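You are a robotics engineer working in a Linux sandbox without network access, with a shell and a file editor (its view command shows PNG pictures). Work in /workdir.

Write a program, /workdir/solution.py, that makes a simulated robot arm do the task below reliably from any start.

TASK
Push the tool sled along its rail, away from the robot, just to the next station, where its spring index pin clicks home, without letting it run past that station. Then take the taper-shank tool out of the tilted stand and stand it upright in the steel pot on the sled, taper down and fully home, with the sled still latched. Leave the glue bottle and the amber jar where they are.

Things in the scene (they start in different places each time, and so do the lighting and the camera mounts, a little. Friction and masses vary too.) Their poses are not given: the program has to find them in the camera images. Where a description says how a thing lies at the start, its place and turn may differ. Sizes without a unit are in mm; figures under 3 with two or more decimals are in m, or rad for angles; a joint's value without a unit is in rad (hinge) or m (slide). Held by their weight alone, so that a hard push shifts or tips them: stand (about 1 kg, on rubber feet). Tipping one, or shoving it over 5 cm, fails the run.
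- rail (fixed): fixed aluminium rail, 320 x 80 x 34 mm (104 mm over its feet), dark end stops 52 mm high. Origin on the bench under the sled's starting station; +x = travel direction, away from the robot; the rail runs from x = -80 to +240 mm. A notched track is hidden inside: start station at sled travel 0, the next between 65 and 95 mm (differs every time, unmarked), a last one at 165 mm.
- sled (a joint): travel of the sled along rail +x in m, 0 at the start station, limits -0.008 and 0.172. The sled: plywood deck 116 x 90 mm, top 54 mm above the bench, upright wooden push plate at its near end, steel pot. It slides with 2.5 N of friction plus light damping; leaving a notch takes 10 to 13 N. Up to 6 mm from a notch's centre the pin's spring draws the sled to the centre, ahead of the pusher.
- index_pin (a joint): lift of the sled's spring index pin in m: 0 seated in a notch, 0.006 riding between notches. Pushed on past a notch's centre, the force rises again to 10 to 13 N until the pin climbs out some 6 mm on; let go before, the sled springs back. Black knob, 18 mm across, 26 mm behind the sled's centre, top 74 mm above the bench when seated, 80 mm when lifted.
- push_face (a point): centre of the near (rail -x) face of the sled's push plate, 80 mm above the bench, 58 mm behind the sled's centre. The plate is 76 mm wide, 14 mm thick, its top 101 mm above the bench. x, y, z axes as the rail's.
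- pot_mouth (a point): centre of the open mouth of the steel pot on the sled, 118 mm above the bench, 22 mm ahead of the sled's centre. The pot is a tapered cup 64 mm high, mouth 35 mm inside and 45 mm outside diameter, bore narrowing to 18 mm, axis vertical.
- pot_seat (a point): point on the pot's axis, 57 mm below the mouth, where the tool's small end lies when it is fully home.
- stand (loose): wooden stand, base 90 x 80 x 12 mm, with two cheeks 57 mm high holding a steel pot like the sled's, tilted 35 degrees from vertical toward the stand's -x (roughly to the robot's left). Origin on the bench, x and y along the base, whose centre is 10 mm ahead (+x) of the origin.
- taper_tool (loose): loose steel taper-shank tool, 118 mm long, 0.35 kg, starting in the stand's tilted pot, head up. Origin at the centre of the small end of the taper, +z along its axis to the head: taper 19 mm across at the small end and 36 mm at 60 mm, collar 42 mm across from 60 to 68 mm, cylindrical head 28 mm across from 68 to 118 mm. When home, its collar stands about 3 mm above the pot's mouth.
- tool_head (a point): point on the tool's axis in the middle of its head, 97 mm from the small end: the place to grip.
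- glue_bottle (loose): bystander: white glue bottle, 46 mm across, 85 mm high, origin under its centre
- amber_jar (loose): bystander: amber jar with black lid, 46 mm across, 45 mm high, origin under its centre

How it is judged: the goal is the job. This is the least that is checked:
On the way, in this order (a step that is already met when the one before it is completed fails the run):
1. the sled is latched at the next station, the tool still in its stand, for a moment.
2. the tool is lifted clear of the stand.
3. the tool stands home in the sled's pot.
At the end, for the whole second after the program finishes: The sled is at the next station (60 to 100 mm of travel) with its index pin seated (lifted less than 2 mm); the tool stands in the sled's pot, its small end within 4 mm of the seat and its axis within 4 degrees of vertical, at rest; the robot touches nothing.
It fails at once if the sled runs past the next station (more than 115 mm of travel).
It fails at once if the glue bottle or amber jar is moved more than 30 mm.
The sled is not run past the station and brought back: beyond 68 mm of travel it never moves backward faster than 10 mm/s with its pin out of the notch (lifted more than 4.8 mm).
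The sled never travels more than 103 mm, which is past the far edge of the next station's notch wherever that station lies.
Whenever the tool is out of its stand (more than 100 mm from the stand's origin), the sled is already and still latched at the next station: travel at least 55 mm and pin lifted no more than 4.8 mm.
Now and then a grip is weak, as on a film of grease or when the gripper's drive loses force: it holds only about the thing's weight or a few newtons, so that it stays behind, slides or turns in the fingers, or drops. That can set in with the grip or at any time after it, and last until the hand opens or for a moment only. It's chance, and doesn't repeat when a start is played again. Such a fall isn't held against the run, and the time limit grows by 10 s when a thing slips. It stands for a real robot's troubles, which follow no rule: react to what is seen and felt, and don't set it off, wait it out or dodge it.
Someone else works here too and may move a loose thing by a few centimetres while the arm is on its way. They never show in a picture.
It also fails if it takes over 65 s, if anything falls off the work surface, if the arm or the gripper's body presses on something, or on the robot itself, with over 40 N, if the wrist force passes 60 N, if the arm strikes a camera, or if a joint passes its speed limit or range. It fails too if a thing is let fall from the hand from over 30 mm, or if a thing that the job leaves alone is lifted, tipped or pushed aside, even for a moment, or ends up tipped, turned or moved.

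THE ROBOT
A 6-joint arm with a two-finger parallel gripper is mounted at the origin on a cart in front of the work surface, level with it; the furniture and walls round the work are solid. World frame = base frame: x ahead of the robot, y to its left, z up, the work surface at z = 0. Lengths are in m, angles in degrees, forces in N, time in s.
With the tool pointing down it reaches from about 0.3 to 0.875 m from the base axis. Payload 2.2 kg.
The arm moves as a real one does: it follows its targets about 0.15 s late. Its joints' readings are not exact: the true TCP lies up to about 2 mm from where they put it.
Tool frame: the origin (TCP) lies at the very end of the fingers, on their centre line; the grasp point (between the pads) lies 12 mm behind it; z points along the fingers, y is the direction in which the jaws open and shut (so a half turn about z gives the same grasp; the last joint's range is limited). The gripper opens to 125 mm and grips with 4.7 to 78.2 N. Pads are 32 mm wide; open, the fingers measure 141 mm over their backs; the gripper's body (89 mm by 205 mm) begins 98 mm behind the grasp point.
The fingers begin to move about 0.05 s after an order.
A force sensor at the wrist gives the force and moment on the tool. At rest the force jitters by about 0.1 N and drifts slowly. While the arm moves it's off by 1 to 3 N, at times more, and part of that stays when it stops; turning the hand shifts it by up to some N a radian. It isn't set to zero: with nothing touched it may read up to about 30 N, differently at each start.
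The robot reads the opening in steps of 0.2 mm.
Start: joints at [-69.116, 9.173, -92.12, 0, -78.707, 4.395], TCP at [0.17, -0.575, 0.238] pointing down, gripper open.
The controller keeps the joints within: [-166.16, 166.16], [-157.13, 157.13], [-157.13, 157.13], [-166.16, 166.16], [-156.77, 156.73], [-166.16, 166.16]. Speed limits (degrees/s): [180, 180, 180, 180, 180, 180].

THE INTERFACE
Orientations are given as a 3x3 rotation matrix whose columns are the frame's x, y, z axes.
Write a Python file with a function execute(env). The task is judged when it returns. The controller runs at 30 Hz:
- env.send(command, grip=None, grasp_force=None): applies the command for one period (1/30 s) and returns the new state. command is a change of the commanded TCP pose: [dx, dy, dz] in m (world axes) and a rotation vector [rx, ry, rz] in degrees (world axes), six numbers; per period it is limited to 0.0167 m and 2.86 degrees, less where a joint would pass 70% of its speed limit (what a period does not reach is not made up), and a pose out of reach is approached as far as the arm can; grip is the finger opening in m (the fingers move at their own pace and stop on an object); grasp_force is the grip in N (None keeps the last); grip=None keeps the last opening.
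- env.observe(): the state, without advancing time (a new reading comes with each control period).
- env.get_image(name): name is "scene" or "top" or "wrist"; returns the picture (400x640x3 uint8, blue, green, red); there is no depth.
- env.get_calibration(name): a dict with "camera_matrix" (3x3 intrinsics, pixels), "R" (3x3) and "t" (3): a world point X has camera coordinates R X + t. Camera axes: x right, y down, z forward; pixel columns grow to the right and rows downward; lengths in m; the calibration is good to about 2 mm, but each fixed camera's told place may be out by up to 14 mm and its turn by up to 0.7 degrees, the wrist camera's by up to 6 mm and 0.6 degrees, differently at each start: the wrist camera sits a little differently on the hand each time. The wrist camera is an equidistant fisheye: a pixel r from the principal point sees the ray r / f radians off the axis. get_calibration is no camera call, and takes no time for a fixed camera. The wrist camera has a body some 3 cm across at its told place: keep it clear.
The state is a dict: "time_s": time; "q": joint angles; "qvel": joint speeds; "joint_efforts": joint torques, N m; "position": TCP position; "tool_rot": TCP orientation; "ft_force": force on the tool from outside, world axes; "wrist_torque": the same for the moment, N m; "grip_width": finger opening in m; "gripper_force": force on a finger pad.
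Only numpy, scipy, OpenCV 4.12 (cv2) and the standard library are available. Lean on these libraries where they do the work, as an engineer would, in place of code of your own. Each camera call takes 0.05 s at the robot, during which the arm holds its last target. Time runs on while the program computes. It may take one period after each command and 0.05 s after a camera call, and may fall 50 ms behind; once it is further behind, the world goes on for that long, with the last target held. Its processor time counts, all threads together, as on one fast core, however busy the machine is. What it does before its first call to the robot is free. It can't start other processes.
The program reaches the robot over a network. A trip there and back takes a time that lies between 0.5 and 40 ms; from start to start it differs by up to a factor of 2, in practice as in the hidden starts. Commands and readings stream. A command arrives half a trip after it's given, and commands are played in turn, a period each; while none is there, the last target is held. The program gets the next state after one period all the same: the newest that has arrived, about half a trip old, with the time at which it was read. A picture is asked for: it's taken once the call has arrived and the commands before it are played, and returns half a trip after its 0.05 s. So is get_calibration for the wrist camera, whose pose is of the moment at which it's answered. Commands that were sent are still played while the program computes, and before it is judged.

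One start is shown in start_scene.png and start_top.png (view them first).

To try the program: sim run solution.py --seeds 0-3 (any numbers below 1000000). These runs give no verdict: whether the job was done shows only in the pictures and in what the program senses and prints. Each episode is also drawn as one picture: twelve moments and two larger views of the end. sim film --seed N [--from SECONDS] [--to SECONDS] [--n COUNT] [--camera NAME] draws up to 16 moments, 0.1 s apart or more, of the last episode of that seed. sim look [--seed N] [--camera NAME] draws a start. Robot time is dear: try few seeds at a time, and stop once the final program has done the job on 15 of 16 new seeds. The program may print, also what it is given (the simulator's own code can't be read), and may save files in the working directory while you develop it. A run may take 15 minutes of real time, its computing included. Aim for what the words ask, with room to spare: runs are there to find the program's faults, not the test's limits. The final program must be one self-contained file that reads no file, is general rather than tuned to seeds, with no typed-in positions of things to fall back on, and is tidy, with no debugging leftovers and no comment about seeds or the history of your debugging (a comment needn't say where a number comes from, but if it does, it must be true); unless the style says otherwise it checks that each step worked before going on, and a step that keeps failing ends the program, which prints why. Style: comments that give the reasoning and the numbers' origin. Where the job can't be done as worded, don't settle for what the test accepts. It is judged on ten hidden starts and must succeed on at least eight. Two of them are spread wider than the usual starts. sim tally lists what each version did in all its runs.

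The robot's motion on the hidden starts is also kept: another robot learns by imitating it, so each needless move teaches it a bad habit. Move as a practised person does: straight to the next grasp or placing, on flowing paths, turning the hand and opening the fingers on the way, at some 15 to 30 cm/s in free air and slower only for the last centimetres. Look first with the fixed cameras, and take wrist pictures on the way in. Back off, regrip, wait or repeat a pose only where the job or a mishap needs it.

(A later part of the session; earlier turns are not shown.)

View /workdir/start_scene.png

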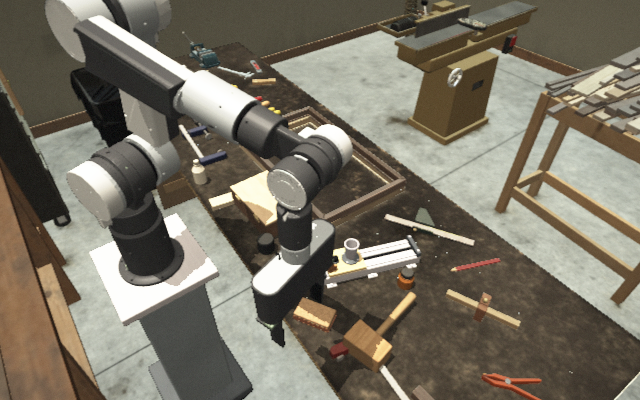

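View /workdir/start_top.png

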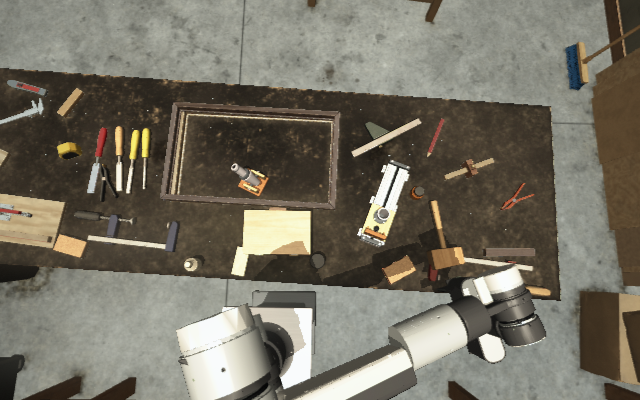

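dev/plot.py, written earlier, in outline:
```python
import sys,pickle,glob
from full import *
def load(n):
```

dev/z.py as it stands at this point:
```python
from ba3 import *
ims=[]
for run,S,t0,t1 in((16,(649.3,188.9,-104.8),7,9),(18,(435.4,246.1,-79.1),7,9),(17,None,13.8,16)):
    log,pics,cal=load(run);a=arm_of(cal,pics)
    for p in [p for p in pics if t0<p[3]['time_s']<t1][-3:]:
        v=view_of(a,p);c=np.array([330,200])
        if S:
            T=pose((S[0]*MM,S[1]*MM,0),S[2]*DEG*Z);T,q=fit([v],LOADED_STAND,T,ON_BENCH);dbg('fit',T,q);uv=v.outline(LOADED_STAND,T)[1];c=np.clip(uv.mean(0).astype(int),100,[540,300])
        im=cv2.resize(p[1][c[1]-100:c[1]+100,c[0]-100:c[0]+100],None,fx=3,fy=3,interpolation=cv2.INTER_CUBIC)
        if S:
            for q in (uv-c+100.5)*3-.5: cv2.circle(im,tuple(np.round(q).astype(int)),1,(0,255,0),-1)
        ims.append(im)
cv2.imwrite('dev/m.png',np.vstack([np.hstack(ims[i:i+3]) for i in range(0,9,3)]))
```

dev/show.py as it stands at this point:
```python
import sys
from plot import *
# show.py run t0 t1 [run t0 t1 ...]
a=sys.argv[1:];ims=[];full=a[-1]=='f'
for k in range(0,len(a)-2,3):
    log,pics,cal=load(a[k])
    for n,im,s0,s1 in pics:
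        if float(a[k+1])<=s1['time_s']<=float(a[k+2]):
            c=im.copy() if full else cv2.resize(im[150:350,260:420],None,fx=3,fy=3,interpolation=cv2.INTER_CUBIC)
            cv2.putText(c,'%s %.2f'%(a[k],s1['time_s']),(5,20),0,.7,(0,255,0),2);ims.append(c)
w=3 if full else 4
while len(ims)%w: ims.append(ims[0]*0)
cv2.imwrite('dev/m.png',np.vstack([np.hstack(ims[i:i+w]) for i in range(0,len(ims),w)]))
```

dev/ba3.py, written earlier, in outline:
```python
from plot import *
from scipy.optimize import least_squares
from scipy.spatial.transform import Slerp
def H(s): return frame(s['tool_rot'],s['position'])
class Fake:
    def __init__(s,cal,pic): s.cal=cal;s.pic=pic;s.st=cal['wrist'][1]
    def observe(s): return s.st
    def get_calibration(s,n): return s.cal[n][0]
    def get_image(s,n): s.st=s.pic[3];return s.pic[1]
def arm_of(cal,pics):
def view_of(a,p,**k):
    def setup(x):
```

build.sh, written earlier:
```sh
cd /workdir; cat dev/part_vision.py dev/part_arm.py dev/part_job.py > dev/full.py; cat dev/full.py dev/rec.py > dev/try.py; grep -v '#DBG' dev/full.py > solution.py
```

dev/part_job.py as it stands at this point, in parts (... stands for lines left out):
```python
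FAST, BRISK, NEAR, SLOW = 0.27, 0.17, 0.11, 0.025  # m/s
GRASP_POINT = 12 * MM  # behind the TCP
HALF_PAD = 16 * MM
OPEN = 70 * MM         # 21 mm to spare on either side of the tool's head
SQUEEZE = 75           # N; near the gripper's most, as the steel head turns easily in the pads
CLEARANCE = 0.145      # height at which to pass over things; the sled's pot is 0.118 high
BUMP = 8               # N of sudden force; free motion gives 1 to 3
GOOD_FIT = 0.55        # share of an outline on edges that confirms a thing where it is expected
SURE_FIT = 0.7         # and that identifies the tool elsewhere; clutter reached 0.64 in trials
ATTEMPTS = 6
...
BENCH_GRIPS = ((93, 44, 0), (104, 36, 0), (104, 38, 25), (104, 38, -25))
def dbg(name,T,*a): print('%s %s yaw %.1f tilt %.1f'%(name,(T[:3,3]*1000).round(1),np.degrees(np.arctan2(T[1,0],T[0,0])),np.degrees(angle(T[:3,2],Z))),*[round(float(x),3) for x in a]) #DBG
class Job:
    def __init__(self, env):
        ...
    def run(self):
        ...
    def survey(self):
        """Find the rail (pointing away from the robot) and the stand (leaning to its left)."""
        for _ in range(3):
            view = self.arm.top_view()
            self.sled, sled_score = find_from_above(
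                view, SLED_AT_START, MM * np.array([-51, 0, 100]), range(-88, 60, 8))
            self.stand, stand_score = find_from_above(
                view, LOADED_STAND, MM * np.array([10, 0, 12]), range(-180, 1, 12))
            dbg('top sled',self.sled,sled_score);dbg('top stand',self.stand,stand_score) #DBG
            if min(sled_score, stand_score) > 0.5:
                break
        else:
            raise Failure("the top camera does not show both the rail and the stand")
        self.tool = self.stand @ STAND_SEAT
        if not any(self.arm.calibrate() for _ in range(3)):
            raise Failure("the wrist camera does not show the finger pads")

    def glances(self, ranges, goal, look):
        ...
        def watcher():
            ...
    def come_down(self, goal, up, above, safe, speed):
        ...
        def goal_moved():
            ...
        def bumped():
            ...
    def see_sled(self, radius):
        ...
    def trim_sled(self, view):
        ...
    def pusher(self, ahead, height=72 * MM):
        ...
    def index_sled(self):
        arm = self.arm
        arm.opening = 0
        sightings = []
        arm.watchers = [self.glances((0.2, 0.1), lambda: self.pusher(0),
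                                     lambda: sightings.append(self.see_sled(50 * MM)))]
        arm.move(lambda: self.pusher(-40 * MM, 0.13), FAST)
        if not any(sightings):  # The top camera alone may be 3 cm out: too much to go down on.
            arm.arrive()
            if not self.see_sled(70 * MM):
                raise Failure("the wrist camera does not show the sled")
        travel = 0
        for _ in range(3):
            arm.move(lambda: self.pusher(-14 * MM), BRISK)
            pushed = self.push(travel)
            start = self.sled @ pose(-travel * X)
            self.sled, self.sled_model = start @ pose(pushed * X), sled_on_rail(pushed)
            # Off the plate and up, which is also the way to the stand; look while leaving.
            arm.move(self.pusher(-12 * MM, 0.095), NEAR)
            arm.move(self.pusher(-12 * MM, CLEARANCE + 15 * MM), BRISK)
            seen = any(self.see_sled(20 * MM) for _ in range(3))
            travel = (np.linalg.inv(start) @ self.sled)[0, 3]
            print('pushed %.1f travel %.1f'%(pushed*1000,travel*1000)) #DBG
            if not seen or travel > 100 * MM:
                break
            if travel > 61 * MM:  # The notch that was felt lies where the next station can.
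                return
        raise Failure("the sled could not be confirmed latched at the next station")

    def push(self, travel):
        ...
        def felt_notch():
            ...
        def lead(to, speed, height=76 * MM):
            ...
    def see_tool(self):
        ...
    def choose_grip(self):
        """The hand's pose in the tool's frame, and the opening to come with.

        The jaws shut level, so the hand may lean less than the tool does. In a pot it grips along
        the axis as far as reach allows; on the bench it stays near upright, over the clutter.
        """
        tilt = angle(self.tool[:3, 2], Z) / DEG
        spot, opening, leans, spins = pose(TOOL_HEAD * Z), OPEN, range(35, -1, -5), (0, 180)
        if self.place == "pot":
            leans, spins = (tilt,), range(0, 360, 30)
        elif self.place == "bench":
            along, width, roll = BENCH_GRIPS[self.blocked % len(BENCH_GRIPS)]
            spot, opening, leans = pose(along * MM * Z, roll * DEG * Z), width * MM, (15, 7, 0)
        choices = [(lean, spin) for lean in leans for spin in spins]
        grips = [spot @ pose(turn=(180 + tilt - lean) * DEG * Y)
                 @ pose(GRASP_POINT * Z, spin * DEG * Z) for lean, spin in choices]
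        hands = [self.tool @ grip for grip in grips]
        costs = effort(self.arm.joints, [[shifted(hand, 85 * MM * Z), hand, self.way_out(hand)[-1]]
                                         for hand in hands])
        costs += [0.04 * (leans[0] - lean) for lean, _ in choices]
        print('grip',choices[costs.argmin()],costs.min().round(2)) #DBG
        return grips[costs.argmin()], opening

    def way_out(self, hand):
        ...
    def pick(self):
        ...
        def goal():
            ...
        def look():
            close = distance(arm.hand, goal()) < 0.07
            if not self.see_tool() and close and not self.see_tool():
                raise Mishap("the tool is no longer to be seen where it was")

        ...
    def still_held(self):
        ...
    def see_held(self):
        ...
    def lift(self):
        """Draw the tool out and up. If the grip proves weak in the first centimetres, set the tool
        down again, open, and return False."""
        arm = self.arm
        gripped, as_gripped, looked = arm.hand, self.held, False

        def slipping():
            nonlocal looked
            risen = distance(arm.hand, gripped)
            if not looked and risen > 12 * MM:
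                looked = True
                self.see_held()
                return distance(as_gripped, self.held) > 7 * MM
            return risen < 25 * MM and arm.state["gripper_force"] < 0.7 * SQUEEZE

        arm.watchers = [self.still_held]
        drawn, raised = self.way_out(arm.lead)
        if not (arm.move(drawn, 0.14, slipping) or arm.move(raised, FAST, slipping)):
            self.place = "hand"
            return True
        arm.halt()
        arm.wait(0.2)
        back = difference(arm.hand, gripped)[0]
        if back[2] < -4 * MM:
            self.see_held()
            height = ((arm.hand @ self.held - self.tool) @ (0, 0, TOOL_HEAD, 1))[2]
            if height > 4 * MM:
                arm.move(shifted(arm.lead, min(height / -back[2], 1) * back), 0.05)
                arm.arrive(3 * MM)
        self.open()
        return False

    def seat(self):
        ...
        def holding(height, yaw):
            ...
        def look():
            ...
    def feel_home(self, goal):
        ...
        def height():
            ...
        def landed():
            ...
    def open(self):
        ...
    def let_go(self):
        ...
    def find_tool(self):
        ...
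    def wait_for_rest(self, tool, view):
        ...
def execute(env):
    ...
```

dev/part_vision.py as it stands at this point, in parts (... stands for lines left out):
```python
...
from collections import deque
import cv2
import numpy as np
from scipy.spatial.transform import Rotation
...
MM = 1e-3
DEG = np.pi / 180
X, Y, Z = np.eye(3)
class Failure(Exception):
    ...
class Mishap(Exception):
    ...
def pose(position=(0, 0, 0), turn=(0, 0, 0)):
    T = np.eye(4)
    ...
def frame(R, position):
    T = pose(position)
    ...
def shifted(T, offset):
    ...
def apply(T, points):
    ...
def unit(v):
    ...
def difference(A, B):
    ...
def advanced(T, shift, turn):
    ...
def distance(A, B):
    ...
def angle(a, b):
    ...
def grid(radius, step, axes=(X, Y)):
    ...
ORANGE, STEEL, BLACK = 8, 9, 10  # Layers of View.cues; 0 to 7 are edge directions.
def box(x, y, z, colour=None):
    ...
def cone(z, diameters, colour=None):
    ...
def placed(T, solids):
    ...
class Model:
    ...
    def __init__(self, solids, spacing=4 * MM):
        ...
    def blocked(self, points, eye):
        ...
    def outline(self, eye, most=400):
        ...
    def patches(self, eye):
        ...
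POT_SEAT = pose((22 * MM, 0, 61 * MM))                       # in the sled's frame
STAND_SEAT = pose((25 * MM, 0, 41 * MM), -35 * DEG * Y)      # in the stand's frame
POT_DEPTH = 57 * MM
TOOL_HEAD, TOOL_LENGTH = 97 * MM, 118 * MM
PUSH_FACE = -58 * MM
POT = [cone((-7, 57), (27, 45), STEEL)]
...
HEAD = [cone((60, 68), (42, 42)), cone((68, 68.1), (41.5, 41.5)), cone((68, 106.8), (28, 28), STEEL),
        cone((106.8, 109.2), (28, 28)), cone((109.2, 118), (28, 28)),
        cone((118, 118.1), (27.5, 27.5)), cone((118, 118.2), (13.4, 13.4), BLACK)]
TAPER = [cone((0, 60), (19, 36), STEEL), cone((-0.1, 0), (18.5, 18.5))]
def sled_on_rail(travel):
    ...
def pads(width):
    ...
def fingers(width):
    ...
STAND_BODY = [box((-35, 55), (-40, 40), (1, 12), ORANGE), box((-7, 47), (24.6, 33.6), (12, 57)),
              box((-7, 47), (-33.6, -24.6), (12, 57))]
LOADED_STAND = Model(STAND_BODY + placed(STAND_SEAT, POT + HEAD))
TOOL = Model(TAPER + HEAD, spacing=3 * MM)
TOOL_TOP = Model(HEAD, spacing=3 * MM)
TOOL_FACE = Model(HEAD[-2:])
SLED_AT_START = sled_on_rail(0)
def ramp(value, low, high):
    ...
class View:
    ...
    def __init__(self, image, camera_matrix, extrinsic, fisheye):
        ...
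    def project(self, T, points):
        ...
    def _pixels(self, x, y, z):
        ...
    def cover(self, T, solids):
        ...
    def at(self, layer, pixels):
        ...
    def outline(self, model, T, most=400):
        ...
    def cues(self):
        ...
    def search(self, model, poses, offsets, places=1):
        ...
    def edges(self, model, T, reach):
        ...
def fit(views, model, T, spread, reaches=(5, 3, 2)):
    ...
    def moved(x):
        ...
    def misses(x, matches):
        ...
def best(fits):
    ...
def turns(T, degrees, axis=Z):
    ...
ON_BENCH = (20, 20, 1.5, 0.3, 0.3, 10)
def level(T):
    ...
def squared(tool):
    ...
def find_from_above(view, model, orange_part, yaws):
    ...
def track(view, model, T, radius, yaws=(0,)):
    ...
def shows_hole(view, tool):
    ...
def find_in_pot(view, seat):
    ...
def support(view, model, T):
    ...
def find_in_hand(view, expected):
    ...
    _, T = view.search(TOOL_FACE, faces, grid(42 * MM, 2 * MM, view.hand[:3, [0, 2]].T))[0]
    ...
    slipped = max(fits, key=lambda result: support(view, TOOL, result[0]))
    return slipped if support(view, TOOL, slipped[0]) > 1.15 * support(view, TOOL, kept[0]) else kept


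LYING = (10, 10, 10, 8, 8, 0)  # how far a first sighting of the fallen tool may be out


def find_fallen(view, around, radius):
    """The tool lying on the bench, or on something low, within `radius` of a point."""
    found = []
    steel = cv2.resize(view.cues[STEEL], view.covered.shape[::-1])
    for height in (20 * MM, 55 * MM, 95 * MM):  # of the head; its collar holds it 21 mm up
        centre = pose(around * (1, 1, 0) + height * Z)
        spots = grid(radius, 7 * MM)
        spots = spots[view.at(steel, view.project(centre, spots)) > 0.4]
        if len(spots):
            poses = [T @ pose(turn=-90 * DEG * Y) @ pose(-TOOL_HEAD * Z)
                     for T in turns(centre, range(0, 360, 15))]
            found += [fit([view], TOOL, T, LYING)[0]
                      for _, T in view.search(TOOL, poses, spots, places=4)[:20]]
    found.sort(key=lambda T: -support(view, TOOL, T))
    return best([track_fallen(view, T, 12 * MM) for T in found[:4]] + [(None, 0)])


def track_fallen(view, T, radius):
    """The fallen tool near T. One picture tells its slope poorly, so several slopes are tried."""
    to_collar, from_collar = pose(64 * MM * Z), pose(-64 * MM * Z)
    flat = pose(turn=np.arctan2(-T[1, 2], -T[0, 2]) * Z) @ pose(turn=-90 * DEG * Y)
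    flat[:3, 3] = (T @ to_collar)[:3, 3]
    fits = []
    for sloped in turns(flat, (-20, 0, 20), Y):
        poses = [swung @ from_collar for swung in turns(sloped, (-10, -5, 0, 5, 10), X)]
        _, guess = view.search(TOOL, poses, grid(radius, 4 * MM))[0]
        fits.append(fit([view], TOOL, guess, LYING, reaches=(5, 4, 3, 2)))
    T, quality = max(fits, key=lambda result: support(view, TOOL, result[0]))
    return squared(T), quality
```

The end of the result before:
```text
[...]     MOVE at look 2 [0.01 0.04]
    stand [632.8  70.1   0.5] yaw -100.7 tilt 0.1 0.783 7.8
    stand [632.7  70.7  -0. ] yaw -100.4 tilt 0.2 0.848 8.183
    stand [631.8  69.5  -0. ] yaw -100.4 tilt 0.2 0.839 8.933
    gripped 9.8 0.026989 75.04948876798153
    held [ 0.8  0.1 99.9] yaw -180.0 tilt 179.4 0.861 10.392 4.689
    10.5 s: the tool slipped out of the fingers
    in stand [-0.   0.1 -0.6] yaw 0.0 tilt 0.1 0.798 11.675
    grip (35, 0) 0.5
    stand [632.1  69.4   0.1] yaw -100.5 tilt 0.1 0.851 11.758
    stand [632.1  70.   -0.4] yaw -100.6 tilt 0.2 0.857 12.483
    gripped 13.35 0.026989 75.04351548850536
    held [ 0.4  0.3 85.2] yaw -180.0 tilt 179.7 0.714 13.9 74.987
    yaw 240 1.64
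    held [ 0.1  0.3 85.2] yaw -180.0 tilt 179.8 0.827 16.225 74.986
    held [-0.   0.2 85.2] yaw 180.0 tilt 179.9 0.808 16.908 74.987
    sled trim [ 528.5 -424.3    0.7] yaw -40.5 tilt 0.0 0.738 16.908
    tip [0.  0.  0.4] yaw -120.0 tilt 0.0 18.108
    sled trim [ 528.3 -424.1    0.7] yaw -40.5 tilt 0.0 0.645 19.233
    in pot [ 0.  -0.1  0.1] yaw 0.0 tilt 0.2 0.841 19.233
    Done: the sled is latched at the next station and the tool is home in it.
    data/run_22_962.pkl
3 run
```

```bash
cd /workdir; python3 - <<'E'
s=open('dev/part_job.py').read()
s=s.replace('''        sightings = []
''','''        from_above, sightings = self.sled, []
''')
s=s.replace('''        travel = 0
        for _ in range(3):
''','''        # The top camera is out by much the same at the stand.
        self.stand = shifted(self.stand, difference(from_above, self.sled)[0])
        self.tool = self.stand @ STAND_SEAT
        travel = 0
        for _ in range(3):
''')
s=s.replace('''        self.tool = self.stand @ STAND_SEAT
        if not any(self.arm.calibrate()''','''        if not any(self.arm.calibrate()''')
open('dev/part_job.py','w').write(s)
E
sh dev/build.sh; cat > dev/z.py <<'E'
from plot import *
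for run in list(range(5,13))+[20,21,22]:
    log,pics,cal=load(run);F=np.array([l[0]['ft_force'] for l in log]);t=np.array([l[0]['time_s'] for l in log]);w=np.array([l[0]['grip_width'] for l in log]);P=np.array([l[0]['position'] for l in log])
    J=np.array([0]*11+[np.linalg.norm(F[i]-F[i-11:i-7].mean(0)) for i in range(11,len(F))])
    a=(w>.06)&(P[:,1]>0)&(P[:,2]<.18);b=(abs(w-.027)<.002)&(P[:,1]<-.2)&(P[:,2]<.23)&(P[:,2]>.155)&(t>8)
    print(run,J[a].max().round(1),J[b].max().round(1))
E
python3 dev/z.py
F="grep -v -e ^.....\[ -e ^....cal -e top.s -e ^....sled -e drawn -e click -e ^....stand -e ^....yaw -e ^....grip -e ^....pushed"
echo '{"mode":"grease","delay":[0.9,3.8],"dur":[0.15,0.35],"salt":1}' > dev/inj.json
sim run dev/try_inject.py --seeds 19-21 | $F
echo '{"mode":"drop","delay":[0.75,1.15],"dur":[0.2,0.2],"salt":1}' > dev/inj.json
sim run dev/try_inject.py --seeds 22-23 | $F
echo '{"mode":"drop","delay":[3.2,3.7],"dur":[0.2,0.2],"salt":1}' > dev/inj.json
sim run dev/try_inject.py --seeds 24-25 | $F
```

```text
5 2.1 3.3
6 2.7 3.6
7 2.4 2.2
8 2.4 3.8
9 3.2 2.5
10 3.3 2.5
11 2.5 1.8
12 5.2 3.3
20 2.2 3.9
21 3.4 3.4
22 3.7 3.8
seed 19: ran (16.14 s, 0.22 s of it while the program computed)
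  peaks (forces smoothed over 0.04 s; joint_speed as a share of its limit): {'wrist_N': 23.06, 'joint_speed': 0.25}
  printed:
    INJ grease 3.7 0.35
    held [-0.2  0.  85.6] yaw 180.0 tilt 179.8 0.868 9.45 74.999
    held [-0.4  0.  85.6] yaw 180.0 tilt 179.9 0.964 11.933 74.999
    held [-0.6  0.  85.6] yaw 180.0 tilt 180.0 0.862 12.625 75.0
    tip [-0.1 -0.2  2.2] yaw -160.0 tilt 0.0 13.758
    in pot [-0.3  0.   0. ] yaw -0.0 tilt 0.2 0.855 14.842
    Done: the sled is latched at the next station and the tool is home in it.
    data/run_25_323.pkl
seed 20: ran (16.33 s, 0.49 s of it while the program computed)
  peaks (forces smoothed over 0.04 s; joint_speed as a share of its limit): {'wrist_N': 23.01, 'joint_speed': 0.26}
  printed:
    INJ grease 2.44 0.25
    held [ 0.   0.1 85.5] yaw 180.0 tilt 179.9 0.767 9.475 74.984
    held [ 5.  -0.  85.5] yaw 180.0 tilt 177.2 0.793 11.9 74.997
    held [ 4.9 -0.1 85.6] yaw 180.0 tilt 177.3 0.735 12.675 74.997
    tip [0.3 0.4 1.4] yaw -160.0 tilt 0.0 13.917
    in pot [0.  0.1 1.6] yaw -0.0 tilt 0.4 0.831 15.033
    Done: the sled is latched at the next station and the tool is home in it.
    data/run_24_201.pkl
seed 21: ran (16.72 s, 0.3 s of it while the program computed)
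  peaks (forces smoothed over 0.04 s; joint_speed as a share of its limit): {'wrist_N': 23.22, 'joint_speed': 0.25}
  printed:
    INJ grease 1.33 0.16
    held [ 0.2  0.1 85.6] yaw -180.0 tilt 180.0 0.848 9.817 74.968
    held [29.   0.2 83. ] yaw 180.0 tilt 163.7 0.927 12.3 74.998
    held [29.1  0.2 83. ] yaw 180.0 tilt 163.7 0.943 13.142 74.999
    tip [-0.5 -0.   1.3] yaw -140.0 tilt 0.1 14.342
    in pot [ 0.2 -0.2  1.4] yaw 0.0 tilt 0.4 0.943 15.425
    Done: the sled is latched at the next station and the tool is home in it.
    data/run_23_59.pkl
3 run
seed 22: ran (36.57 s, 5.97 s of it while the program computed)
  peaks (forces smoothed over 0.04 s; joint_speed as a share of its limit): {'wrist_N': 22.54, 'joint_speed': 0.3}
  printed:
    INJ drop 0.82 0.2
    held [ 0.1 -0.  85.6] yaw 180.0 tilt 180.0 0.877 9.567 74.991
    10.2 s: the tool slipped out of the fingers
    in stand [ 0.  -0.4  1. ] yaw -0.0 tilt 0.5 0.0 10.483
    on bench [389.6  19.1  86.9] yaw -31.1 tilt 89.3 0.486 10.483
    in stand [ 0.5  0.  -0.4] yaw -0.0 tilt 0.6 0.0 11.058
    on bench [234.9 171.9 105.9] yaw -65.5 tilt 89.9 0.477 11.058
    in stand [-0.   0.1  0.1] yaw 0.0 tilt 0.4 0.0 12.583
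    on bench [461.5 596.8  65.2] yaw -98.4 tilt 112.4 0.608 12.583
    in stand [ 0. -0.  0.] yaw 0.0 tilt 0.0 0.0 14.508
    on bench [421.  262.   73.8] yaw 51.8 tilt 117.0 0.808 14.508
      rest [419.4 257.3  67.7] yaw 50.3 tilt 124.9 0.934 15.167
      rest [418.2 251.1  55.2] yaw 51.5 tilt 121.3 0.928 15.35
    fallen [422.1 243.9  48.6] yaw 57.2 tilt 115.0 0.574 16.375
    fallen [415.7 255.9  64.8] yaw 50.5 tilt 121.1 0.604 16.692
    fallen [416.3 253.   59.2] yaw 52.0 tilt 115.0 0.566 17.608
    held [-86.2  -0.6 -48.5] yaw 0.0 tilt 73.1 0.716 20.158 74.783
    held [-86.3  -0.5 -48.5] yaw 0.0 tilt 73.1 0.716 20.492 74.785
    21.9 s: the grip is weak; gripping again
    fallen [417.8 245.3  56.2] yaw 53.8 tilt 114.3 0.479 21.975
    fallen [420.2 239.8  50.4] yaw 57.2 tilt 113.6 0.369 22.025
    22.0 s: the tool is no longer to be seen where it was
    in stand [ 0.3 -0.1  0. ] yaw 0.0 tilt 0.5 0.0 23.842
    on bench [315.5 272.2  83.5] yaw -33.5 tilt 109.8 0.712 23.842
      rest [320.8 279.2  86.2] yaw -40.4 tilt 110.5 0.613 24.5
    in stand [ 0.3 -0.   0. ] yaw 0.0 tilt 0.8 0.0 24.55
    on bench [296.3 249.7  39.5] yaw -40.5 tilt 111.3 0.701 24.55
      rest [312.4 242.7  -1.5] yaw 146.8 tilt 76.7 0.486 25.3
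    in stand [-0.   0.1 14.6] yaw -0.0 tilt 1.1 0.698 26.117
    on bench [456.1 617.1  18.9] yaw -95.6 tilt 96.6 0.624 26.117
    in stand [-0.  0.  0.] yaw -0.0 tilt 0.0 0.0 27.867
    on bench [668.8 667.4 -22. ] yaw -3.6 tilt 86.6 0.552 27.867
    in stand [-0.  0.  0.] yaw 0.0 tilt 0.0 0.0 30.308
    on bench [457.9 307.2  59.5] yaw 63.3 tilt 75.5 0.664 30.308
    in stand [ 0.1 -0.3 -0.5] yaw 0.0 tilt 0.2 0.0 32.35
    on bench [475.9 347.3  64.1] yaw -112.1 tilt 107.6 0.611 32.35
    in stand [ 0.   0.2 -0.2] yaw -0.0 tilt 0.8 0.0 34.717
    on bench [390.7 369.7  31.5] yaw -37.0 tilt 108.2 0.595 34.717
    Stopped: the tool is lost: it is in neither pot and not seen on the bench
    data/run_27_263.pkl
seed 23: ran (37.28 s, 2.74 s of it while the program computed)
  peaks (forces smoothed over 0.04 s; joint_speed as a share of its limit): {'wrist_N': 23.09, 'joint_speed': 0.3}
  printed:
    INJ drop 1.05 0.2
    held [ 0.3  0.1 85.5] yaw 180.0 tilt 179.9 0.868 9.8 74.988
    10.7 s: the tool slipped out of the fingers
    in stand [-0.  -0.4  0. ] yaw -0.0 tilt 0.3 0.0 11.017
    on bench [487.9 347.4  59. ] yaw 55.5 tilt 86.5 0.519 11.017
    in stand [ 0.5  0.5 -0.1] yaw -0.0 tilt 0.4 0.0 11.525
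    on bench [242.7  72.6 121.8] yaw -102.2 tilt 109.6 0.407 11.525
    in stand [ 0.3  0.1 -0.7] yaw -0.0 tilt 0.9 0.365 13.158
    on bench [400.  240.2  21.5] yaw -123.4 tilt 89.8 0.993 13.158
      rest [399.9 240.6  21.7] yaw -123.5 tilt 90.0 0.986 13.775
    fallen [400.7 240.7  22.9] yaw -123.6 tilt 89.9 0.907 14.858
    fallen [400.1 240.6  21.8] yaw -123.7 tilt 89.5 0.921 15.183
    fallen [399.9 240.7  22. ] yaw 56.5 tilt 90.1 0.887 16.2
    17.8 s: the way down to the tool is blocked
    in stand [-0.1  0.1 -0.1] yaw -0.0 tilt 1.1 0.0 19.417
    on bench [399.7 240.   21. ] yaw -123.7 tilt 89.9 0.874 19.417
      rest [399.7 239.9  21. ] yaw 56.2 tilt 90.0 0.851 20.058
    fallen [400.1 240.6  21.7] yaw -123.7 tilt 89.4 0.871 20.725
    fallen [399.9 240.7  21.9] yaw -123.5 tilt 89.9 0.908 21.042
    fallen [399.6 240.3  21.7] yaw 56.5 tilt 90.3 0.861 21.967
    23.6 s: the way down to the tool is blocked
    in stand [-0.2 -0.1 -0.1] yaw 0.0 tilt 0.4 0.0 25.2
    on bench [400.  240.3  21.6] yaw -123.6 tilt 89.6 0.908 25.2
      rest [399.8 240.2  21.6] yaw -123.8 tilt 89.7 0.896 25.85
    fallen [399.9 239.9  21.6] yaw -123.5 tilt 89.7 0.918 26.467
    fallen [399.9 240.5  21.9] yaw -123.5 tilt 89.6 0.93 26.792
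    fallen [400.6 240.9  22.5] yaw -123.4 tilt 89.4 0.921 27.742
    held [-98.8  -0.1  21.6] yaw -180.0 tilt 105.5 0.798 30.225 74.995
    held [-98.9   0.2  43. ] yaw -180.0 tilt 114.2 0.934 32.95 75.0
    held [-98.9   0.1  43. ] yaw -180.0 tilt 114.3 0.934 33.717 74.999
    tip [-1.3  0.7  1. ] yaw -99.9 tilt 0.2 34.95
    in pot [-0.3 -0.  -0.7] yaw 0.0 tilt 0.9 0.993 35.933
    Done: the sled is latched at the next station and the tool is home in it.
    data/run_26_887.pkl
2 run
seed 24: ran (40.95 s, 3.64 s of it while the program computed)
  peaks (forces smoothed over 0.04 s; joint_speed as a share of its limit): {'wrist_N': 23.04, 'joint_speed': 0.56}
  printed:
    INJ drop 3.37 0.2
    held [ 0.1  0.1 85.7] yaw -180.0 tilt 180.0 0.896 9.658 74.994
    held [ 0.1  0.  85.7] yaw 180.0 tilt 179.9 0.933 12.183 74.993
    12.8 s: the tool slipped out of the fingers
    in pot [-0.   0.4  0.4] yaw -0.0 tilt 2.2 0.0 13.1
    on bench [ 527.3 -542.6   72.7] yaw 61.2 tilt 96.7 0.534 13.1
    in pot [0.2 0.3 0.3] yaw -0.0 tilt 2.1 0.0 13.633
    on bench [ 629.6 -577.4   15.4] yaw 137.5 tilt 90.3 0.977 13.633
      rest [ 627.5 -576.3   21. ] yaw 137.4 tilt 91.8 0.966 14.258
      rest [ 627.5 -576.3   21.3] yaw 137.4 tilt 91.9 0.977 14.442
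    fallen [ 627.9 -574.8   22.6] yaw 137.6 tilt 91.7 0.975 15.225
    fallen [ 627.3 -575.5   22.1] yaw 136.9 tilt 90.7 0.974 15.7
    fallen [ 627.4 -574.8   22.8] yaw 136.9 tilt 91.1 0.927 16.65
    17.6 s: the way down to the tool is blocked
    in pot [0. 0. 0.] yaw 0.0 tilt 0.0 0.0 19.083
    on bench [ 627.9 -575.7   21.8] yaw 137.1 tilt 91.6 0.989 19.083
      rest [ 627.7 -575.6   21.7] yaw 137.1 tilt 91.4 0.972 19.75
    fallen [ 627.7 -575.5   22.2] yaw 136.8 tilt 91.3 0.971 20.417
    fallen [ 627.5 -575.2   23. ] yaw 136.7 tilt 90.4 0.944 20.733
    fallen [ 627.6 -574.9   22.7] yaw 136.9 tilt 91.1 0.953 21.592
    22.2 s: the way down to the tool is blocked
    in pot [ 0.  -0.  -0.1] yaw 0.0 tilt 2.0 0.0 23.675
    on bench [ 627.4 -575.3   23. ] yaw 137.0 tilt 90.5 0.954 23.675
      rest [ 627.8 -575.7   21.9] yaw 137.1 tilt 91.2 0.983 24.292
    fallen [ 628.1 -575.5   21.6] yaw 137.2 tilt 90.3 1.0 24.917
    fallen [ 628.6 -574.6   24.3] yaw 137.6 tilt 91.1 0.948 25.233
    fallen [ 628.7 -574.3   24. ] yaw 137.5 tilt 90.8 0.914 26.217
    27.2 s: the way down to the tool is blocked
    in pot [ 0.2  0.4 -0.6] yaw -0.0 tilt 0.3 0.0 28.858
    on bench [ 629.  -575.6   23.4] yaw 138.4 tilt 92.2 0.955 28.858
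      rest [ 630.3 -574.1   23.1] yaw 139.6 tilt 91.2 0.863 29.467
    fallen [ 628.  -575.3   24.1] yaw 137.6 tilt 92.0 0.978 30.183
    fallen [ 627.  -575.6   21.7] yaw 136.6 tilt 91.3 0.941 30.542
    fallen [ 626.7 -574.9   22.7] yaw 136.2 tilt 91.1 0.872 31.592
    32.3 s: the way down to the tool is blocked
    in pot [0.2 0.1 0.4] yaw -0.0 tilt 1.1 0.0 33.858
    on bench [ 626.2 -575.4   23.9] yaw 136.6 tilt 91.5 0.869 33.858
      rest [ 625.7 -576.9   22.5] yaw 132.8 tilt 92.2 0.711 34.45
      rest [ 626.  -576.6   22.2] yaw 133.6 tilt 92.2 0.745 34.642
    fallen [ 627.4 -575.5   22.1] yaw 136.0 tilt 92.4 0.941 35.358
    fallen [ 627.3 -575.1   23.3] yaw 136.9 tilt 91.6 0.96 35.708
    fallen [ 627.4 -574.9   23.2] yaw 136.9 tilt 91.0 0.874 36.6
    37.4 s: the way down to the tool is blocked
    in pot [ 0.1 -0.3 -0.1] yaw 0.0 tilt 1.4 0.0 38.95
    on bench [ 627.7 -575.5   22.8] yaw 137.0 tilt 91.8 0.973 38.95
      rest [ 627.5 -575.6   23.5] yaw 136.8 tilt 91.9 0.989 39.575
    Stopped: the tool is still not home after 6 attempts
    data/run_29_162.pkl
seed 25: ran (14.35 s, 0.24 s of it while the program computed)
  peaks (forces smoothed over 0.04 s; joint_speed as a share of its limit): {'wrist_N': 23.24, 'joint_speed': 0.23}
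  printed:
    INJ drop 3.54 0.2
    held [-0.   0.1 85.5] yaw -180.0 tilt 179.8 0.829 8.792 74.994
    held [-0.2 -0.1 85.5] yaw -180.0 tilt 179.8 0.896 11.183 74.994
    held [-0.3 -0.1 85.5] yaw 180.0 tilt 179.9 0.901 11.867 74.995
    12.1 s: the tool slipped out of the fingers
    in pot [-0.2 -0.2  1. ] yaw -0.0 tilt 0.4 0.824 13.05
    Done: the sled is latched at the next station and the tool is home in it.
    data/run_28_143.pkl
2 run
```

```bash
cd /workdir; python3 dev/show.py 27 10.4 24 29 15 17 f
```

View /workdir/dev/m.png

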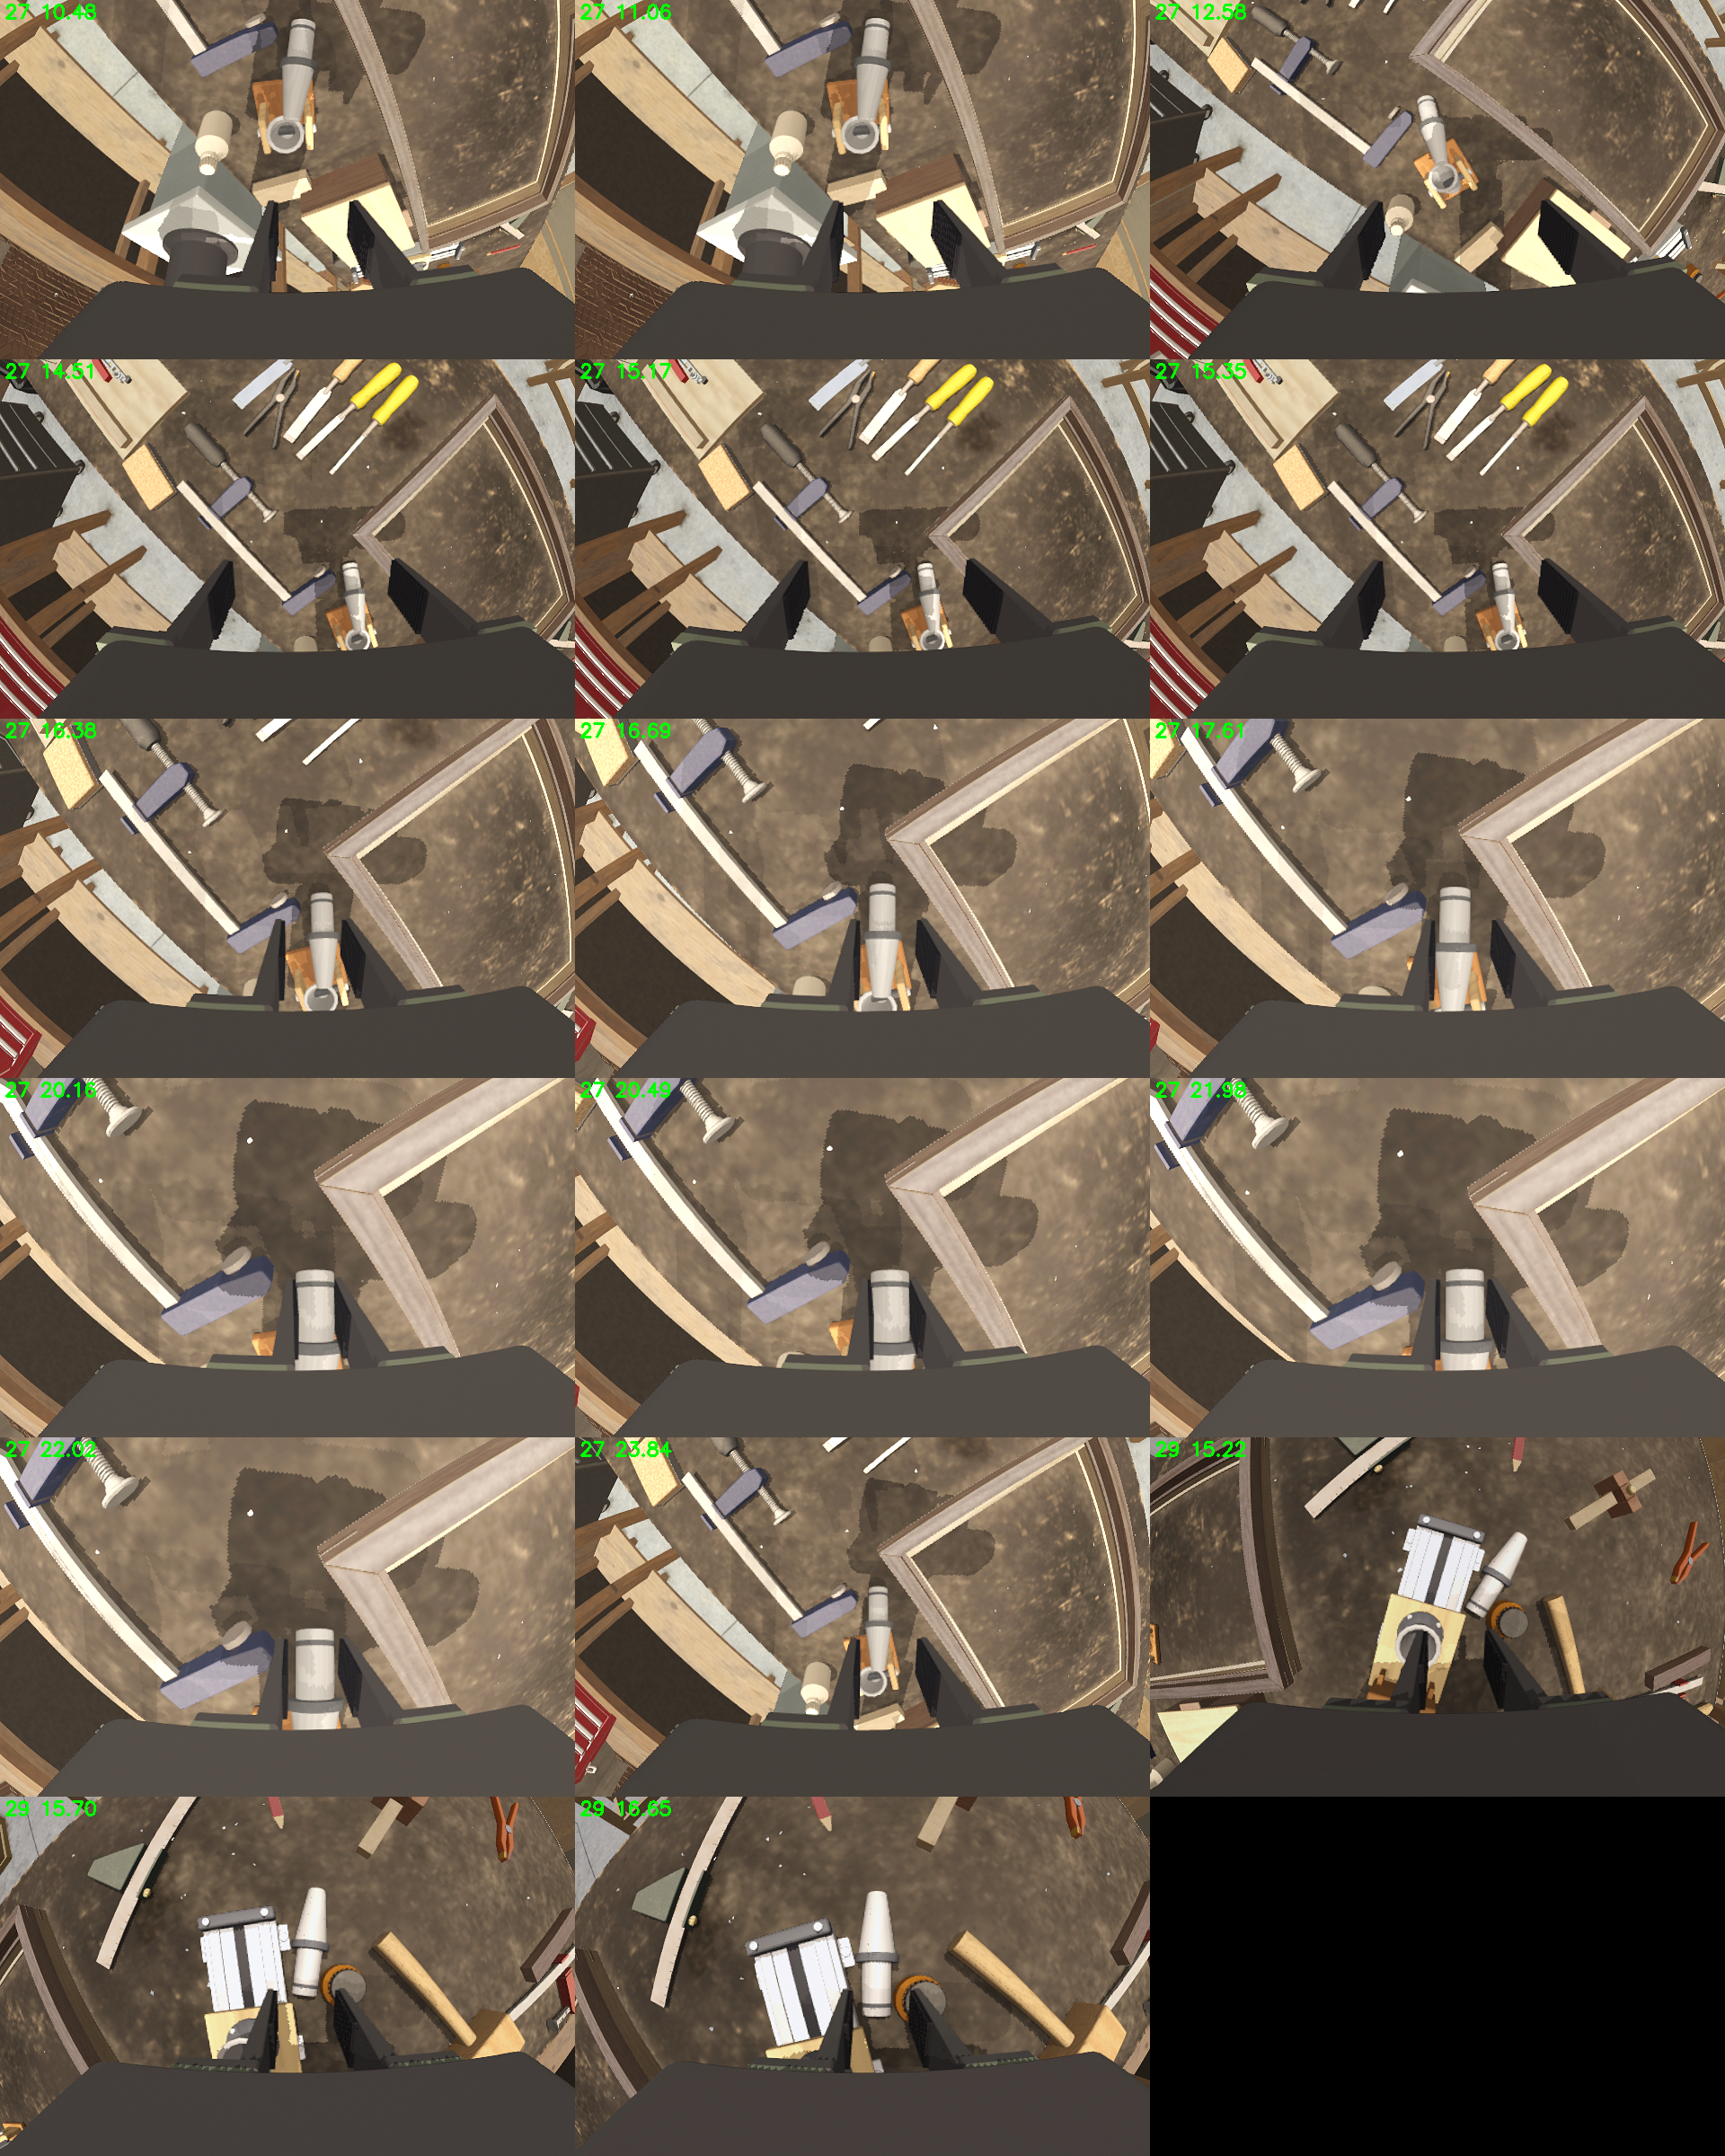

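```bash
cd /workdir; python3 - <<'E'
s=open('dev/part_vision.py').read()
i=s.index('def find_fallen')
s=s[:i]+'''def find_fallen(view, around, radius):
    """The tool lying on the bench, on something low or against it, within `radius` of a point."""
    found = []
    steel = cv2.resize(view.cues[STEEL], view.covered.shape[::-1])
    # The head's height in mm (flat on the bench, the collar holds it at 21) and the axis's slope.
    for height, slope in ((20, 0), (20, -30), (55, 0), (70, 30), (95, 0)):
        centre = pose(around * (1, 1, 0) + height * MM * Z)
        spots = grid(radius, 7 * MM)
        spots = spots[view.at(steel, view.project(centre, spots)) > 0.4]
        if len(spots):
            poses = [T @ pose(turn=(slope - 90) * DEG * Y) @ pose(-TOOL_HEAD * Z)
                     for T in turns(centre, range(0, 360, 15))]
            found += [fit([view], TOOL, T, LYING)[0]
                      for _, T in view.search(TOOL, poses, spots, places=4)[:15]]
    found.sort(key=lambda T: -support(view, TOOL, T))
    return best([track_fallen(view, T, 12 * MM) for T in found[:3]] + [(None, 0)])


def track_fallen(view, T, radius):
    """The fallen tool near T. One picture tells its slope poorly, so several slopes are tried."""
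    to_collar, from_collar = pose(64 * MM * Z), pose(-64 * MM * Z)
    fits = []
    for sloped in turns(squared(T) @ to_collar, (-24, -12, 0, 12, 24), Y):
        poses = [swung @ from_collar for swung in turns(sloped, (-8, 0, 8), X)]
        _, guess = view.search(TOOL, poses, grid(radius, 4 * MM))[0]
        fits.append(fit([view], TOOL, guess, LYING, reaches=(5, 4, 3, 2)))
    T, quality = max(fits, key=lambda result: support(view, TOOL, result[0]))
    return squared(T), quality
'''
open('dev/part_vision.py','w').write(s)
s=open('dev/part_job.py').read()
s=s.replace('''            along, width, roll = BENCH_GRIPS[self.blocked % len(BENCH_GRIPS)]
            spot, opening, leans = pose(along * MM * Z, roll * DEG * Z), width * MM, (15, 7, 0)
''','''            if self.blocked == len(BENCH_GRIPS):
                raise Failure("the fallen tool lies where the fingers cannot get at it")
            along, width, roll = BENCH_GRIPS[self.blocked]
            spot, opening = pose(along * MM * Z, roll * DEG * Z), width * MM
            # Within 83 degrees of its axis, or the wrist would come down to the bench at the pot.
            leans = np.maximum((15, 7, 0), tilt - 83)
''')
s=s.replace('''        costs += [0.04 * (leans[0] - lean) for lean, _ in choices]
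''','''        for i, (lean, spin) in enumerate(choices):
            hides_taper = self.place == "bench" and spin == 0  # behind the palm, from the camera
            costs[i] += 0.04 * (leans[0] - lean) + hides_taper
''')
s=s.replace('''            close = distance(arm.hand, goal()) < 0.07
            if not self.see_tool() and close and not self.see_tool():''','''            last = 0.04 < distance(arm.hand, goal()) < 0.07
            if not self.see_tool() and last and not self.see_tool():''')
s=s.replace('''        gripped, as_gripped, looked = arm.hand, self.held, False
''','''        head = TOOL_HEAD * Z
        gripped, head_in_hand, looked = arm.hand, apply(self.held, head), False
''')
s=s.replace("return distance(as_gripped, self.held) > 7 * MM","return np.linalg.norm(apply(self.held, head) - head_in_hand) > 7 * MM")
s=s.replace("height = ((arm.hand @ self.held - self.tool) @ (0, 0, TOOL_HEAD, 1))[2]","height = (apply(arm.hand @ self.held, head) - apply(self.tool, head))[2]")
open('dev/part_job.py','w').write(s)
E
sh dev/build.sh; cat > dev/z.py <<'E'
from ba3 import *
import time
for run,t0,t1 in((27,10.4,35),(26,11,14),(4,15,20),(15,11,14)):
    log,pics,cal=load(run);a=arm_of(cal,pics);prev=None
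    for p in pics:
        if t0<p[3]['time_s']<t1 and p[3]['grip_width']>.03:
            v=view_of(a,p);t=time.process_time();F,qf=find_fallen(v,v.hand[:3,3],.32);t=time.process_time()-t
            print(run,round(p[3]['time_s'],1),end=' ');dbg('fallen',F,qf,support(v,TOOL,F),t)
            if prev is not None: t=time.process_time();G,q=track_fallen(v,prev,.032);dbg('          track',G,q,time.process_time()-t)
            if qf>.8:prev=F
E
python3 dev/z.py
```

```text
cal 0.96 [[-3.51  1.3   3.16]
 [-0.07  0.09 -0.22]]
27 10.5 fallen [422.9 267.7  87.7] yaw 49.3 tilt 129.9 0.882 77.468 0.723
27 11.1 fallen [421.6 264.7  80.3] yaw 49.9 tilt 127.7 0.89 76.27 0.731
          track [423.2 268.8  89.5] yaw 49.3 tilt 130.6 0.896 0.038
27 12.6 fallen [421.  265.   73.6] yaw 49.5 tilt 127.5 0.945 80.429 0.681
          track [422.1 266.   82.1] yaw 49.4 tilt 129.1 0.944 0.041
27 14.5 fallen [422.2 266.   85. ] yaw 49.3 tilt 130.0 0.959 72.726 0.737
          track [422.4 266.6  86. ] yaw 49.1 tilt 130.9 0.927 0.04
27 15.2 fallen [422.3 267.1  86.1] yaw 48.5 tilt 131.2 0.967 71.564 0.677
          track [422.3 266.5  85.7] yaw 49.0 tilt 130.3 0.967 0.038
27 15.3 fallen [422.2 265.3  83.8] yaw 49.6 tilt 129.5 0.984 72.548 0.659
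          track [422.8 266.9  86.8] yaw 49.2 tilt 130.6 0.967 0.039
27 16.4 fallen [421.6 265.1  84.2] yaw 49.4 tilt 129.2 0.975 71.38 0.6
          track [422.2 266.4  86.4] yaw 49.3 tilt 130.0 0.975 0.04
27 16.7 fallen [422.5 268.1  88.6] yaw 49.4 tilt 130.7 0.992 71.574 0.599
          track [422.2 267.5  87.5] yaw 49.4 tilt 130.1 0.976 0.043
27 17.6 fallen [420.2 265.1  83.1] yaw 49.3 tilt 128.0 0.929 65.0 0.563
          track [419.9 265.4  83. ] yaw 49.0 tilt 127.7 0.918 0.044
27 22.0 fallen [425.2 263.9  87.9] yaw 51.0 tilt 129.6 0.813 36.079 0.558
          track [422.5 258.8  77.5] yaw 51.9 tilt 121.4 0.673 0.038
27 22.0 fallen [425.2 264.1  88.1] yaw 50.9 tilt 129.8 0.855 39.338 0.503
          track [425.2 264.   88. ] yaw 51.0 tilt 129.4 0.853 0.039
27 23.8 fallen [425.8 263.2  86. ] yaw 50.8 tilt 130.3 0.912 80.014 0.712
          track [426.3 264.   87.8] yaw 50.8 tilt 130.4 0.953 0.042
27 24.5 fallen [426.3 264.   87.3] yaw 50.8 tilt 130.5 0.953 83.662 0.677
          track [426.4 264.3  88. ] yaw 50.8 tilt 130.4 0.953 0.038
27 24.6 fallen [426.3 264.1  87.6] yaw 50.8 tilt 130.3 0.946 84.601 0.655
          track [426.4 264.2  88.1] yaw 50.8 tilt 130.1 0.959 0.041
27 25.3 fallen [426.  263.6  86.8] yaw 50.9 tilt 130.0 0.953 84.163 0.64
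          track [426.4 264.1  87.9] yaw 50.9 tilt 130.1 0.959 0.04
27 26.1 fallen [422.7 258.8  72.2] yaw 50.8 tilt 126.8 0.925 78.328 0.623
          track [425.2 262.2  83.8] yaw 50.7 tilt 129.1 0.925 0.037
27 27.9 fallen [420.4 251.3  64.2] yaw 51.4 tilt 121.0 0.889 49.613 0.59
          track [420.9 250.8  64.2] yaw 51.9 tilt 121.5 0.918 0.038
27 30.3 fallen [422.6 265.8  77.9] yaw 49.8 tilt 129.4 0.974 64.625 0.534
          track [422.8 265.7  77.6] yaw 50.1 tilt 129.5 0.955 0.033
27 32.4 fallen [427.7 260.5  79.4] yaw 51.4 tilt 128.6 0.923 78.222 0.761
          track [427.5 261.4  81.3] yaw 51.1 tilt 129.2 0.894 0.037
27 34.7 fallen [423.2 263.5  81. ] yaw 50.9 tilt 131.1 0.951 54.764 0.581
          track [423.  262.4  80.4] yaw 51.0 tilt 129.4 0.931 0.035
cal 0.9736842105263158 [[-3.66  1.06 -3.75]
 [-0.2  -0.05  0.1 ]]
26 11.0 fallen [482.4 345.8  41.3] yaw 57.3 tilt 79.8 0.481 18.68 0.539
26 11.5 fallen [457.  318.4  39.7] yaw -130.1 tilt 120.0 0.391 13.489 0.563
26 13.2 fallen [399.6 240.6  20.3] yaw -123.6 tilt 89.2 1.0 86.412 0.509
26 13.8 fallen [400.3 240.2  22.6] yaw -123.4 tilt 89.7 0.986 86.15 0.539
          track [399.8 240.7  21.2] yaw -123.6 tilt 89.7 0.986 0.041
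cal 0.9411764705882353 [[-4.02 -3.87  0.26]
 [ 0.1   0.04 -0.17]]
4 15.5 fallen [ 576.5 -263.2   67.3] yaw 3.2 tilt 113.3 0.929 77.508 0.567
4 15.9 fallen [ 576.3 -263.2   67.7] yaw 3.1 tilt 113.2 0.943 78.469 0.535
          track [ 576.  -263.4   70. ] yaw 3.2 tilt 113.8 0.929 0.039
4 16.4 fallen [ 575.5 -263.9   71.5] yaw 3.3 tilt 113.7 0.939 73.185 0.532
          track [ 575.9 -263.8   69.8] yaw 3.3 tilt 113.4 0.916 0.042
4 17.0 fallen [ 575.2 -263.7   76.4] yaw 2.9 tilt 114.9 0.896 89.078 0.575
          track [ 575.  -263.8   76. ] yaw 2.9 tilt 114.8 0.902 0.042
4 17.8 fallen [ 572.2 -264.4   71.6] yaw 3.1 tilt 112.1 0.722 56.408 0.547
          track [ 575.8 -263.8   78.8] yaw 2.9 tilt 115.3 0.783 0.042
4 19.3 fallen [ 575.6 -263.9   78.4] yaw 2.8 tilt 116.7 0.889 72.995 0.585
          track [ 574.5 -264.2   75.5] yaw 2.8 tilt 114.4 0.863 0.04
4 19.5 fallen [ 575.4 -263.8   78. ] yaw 2.5 tilt 116.9 0.92 73.749 0.544
          track [ 574.5 -264.1   75.5] yaw 2.6 tilt 114.3 0.91 0.038
cal 0.975609756097561 [[-1.67  3.66 -1.44]
 [-0.21  0.14  0.01]]
15 11.2 fallen [ 470.  -206.4   69.5] yaw -138.4 tilt 127.4 0.634 35.18 0.59
15 11.7 fallen [ 442.2 -230.7   72.9] yaw -74.7 tilt 124.0 0.55 20.218 0.556
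15 13.6 fallen [652.4 244.9  10.5] yaw 44.6 tilt 80.5 0.948 97.831 0.559
```

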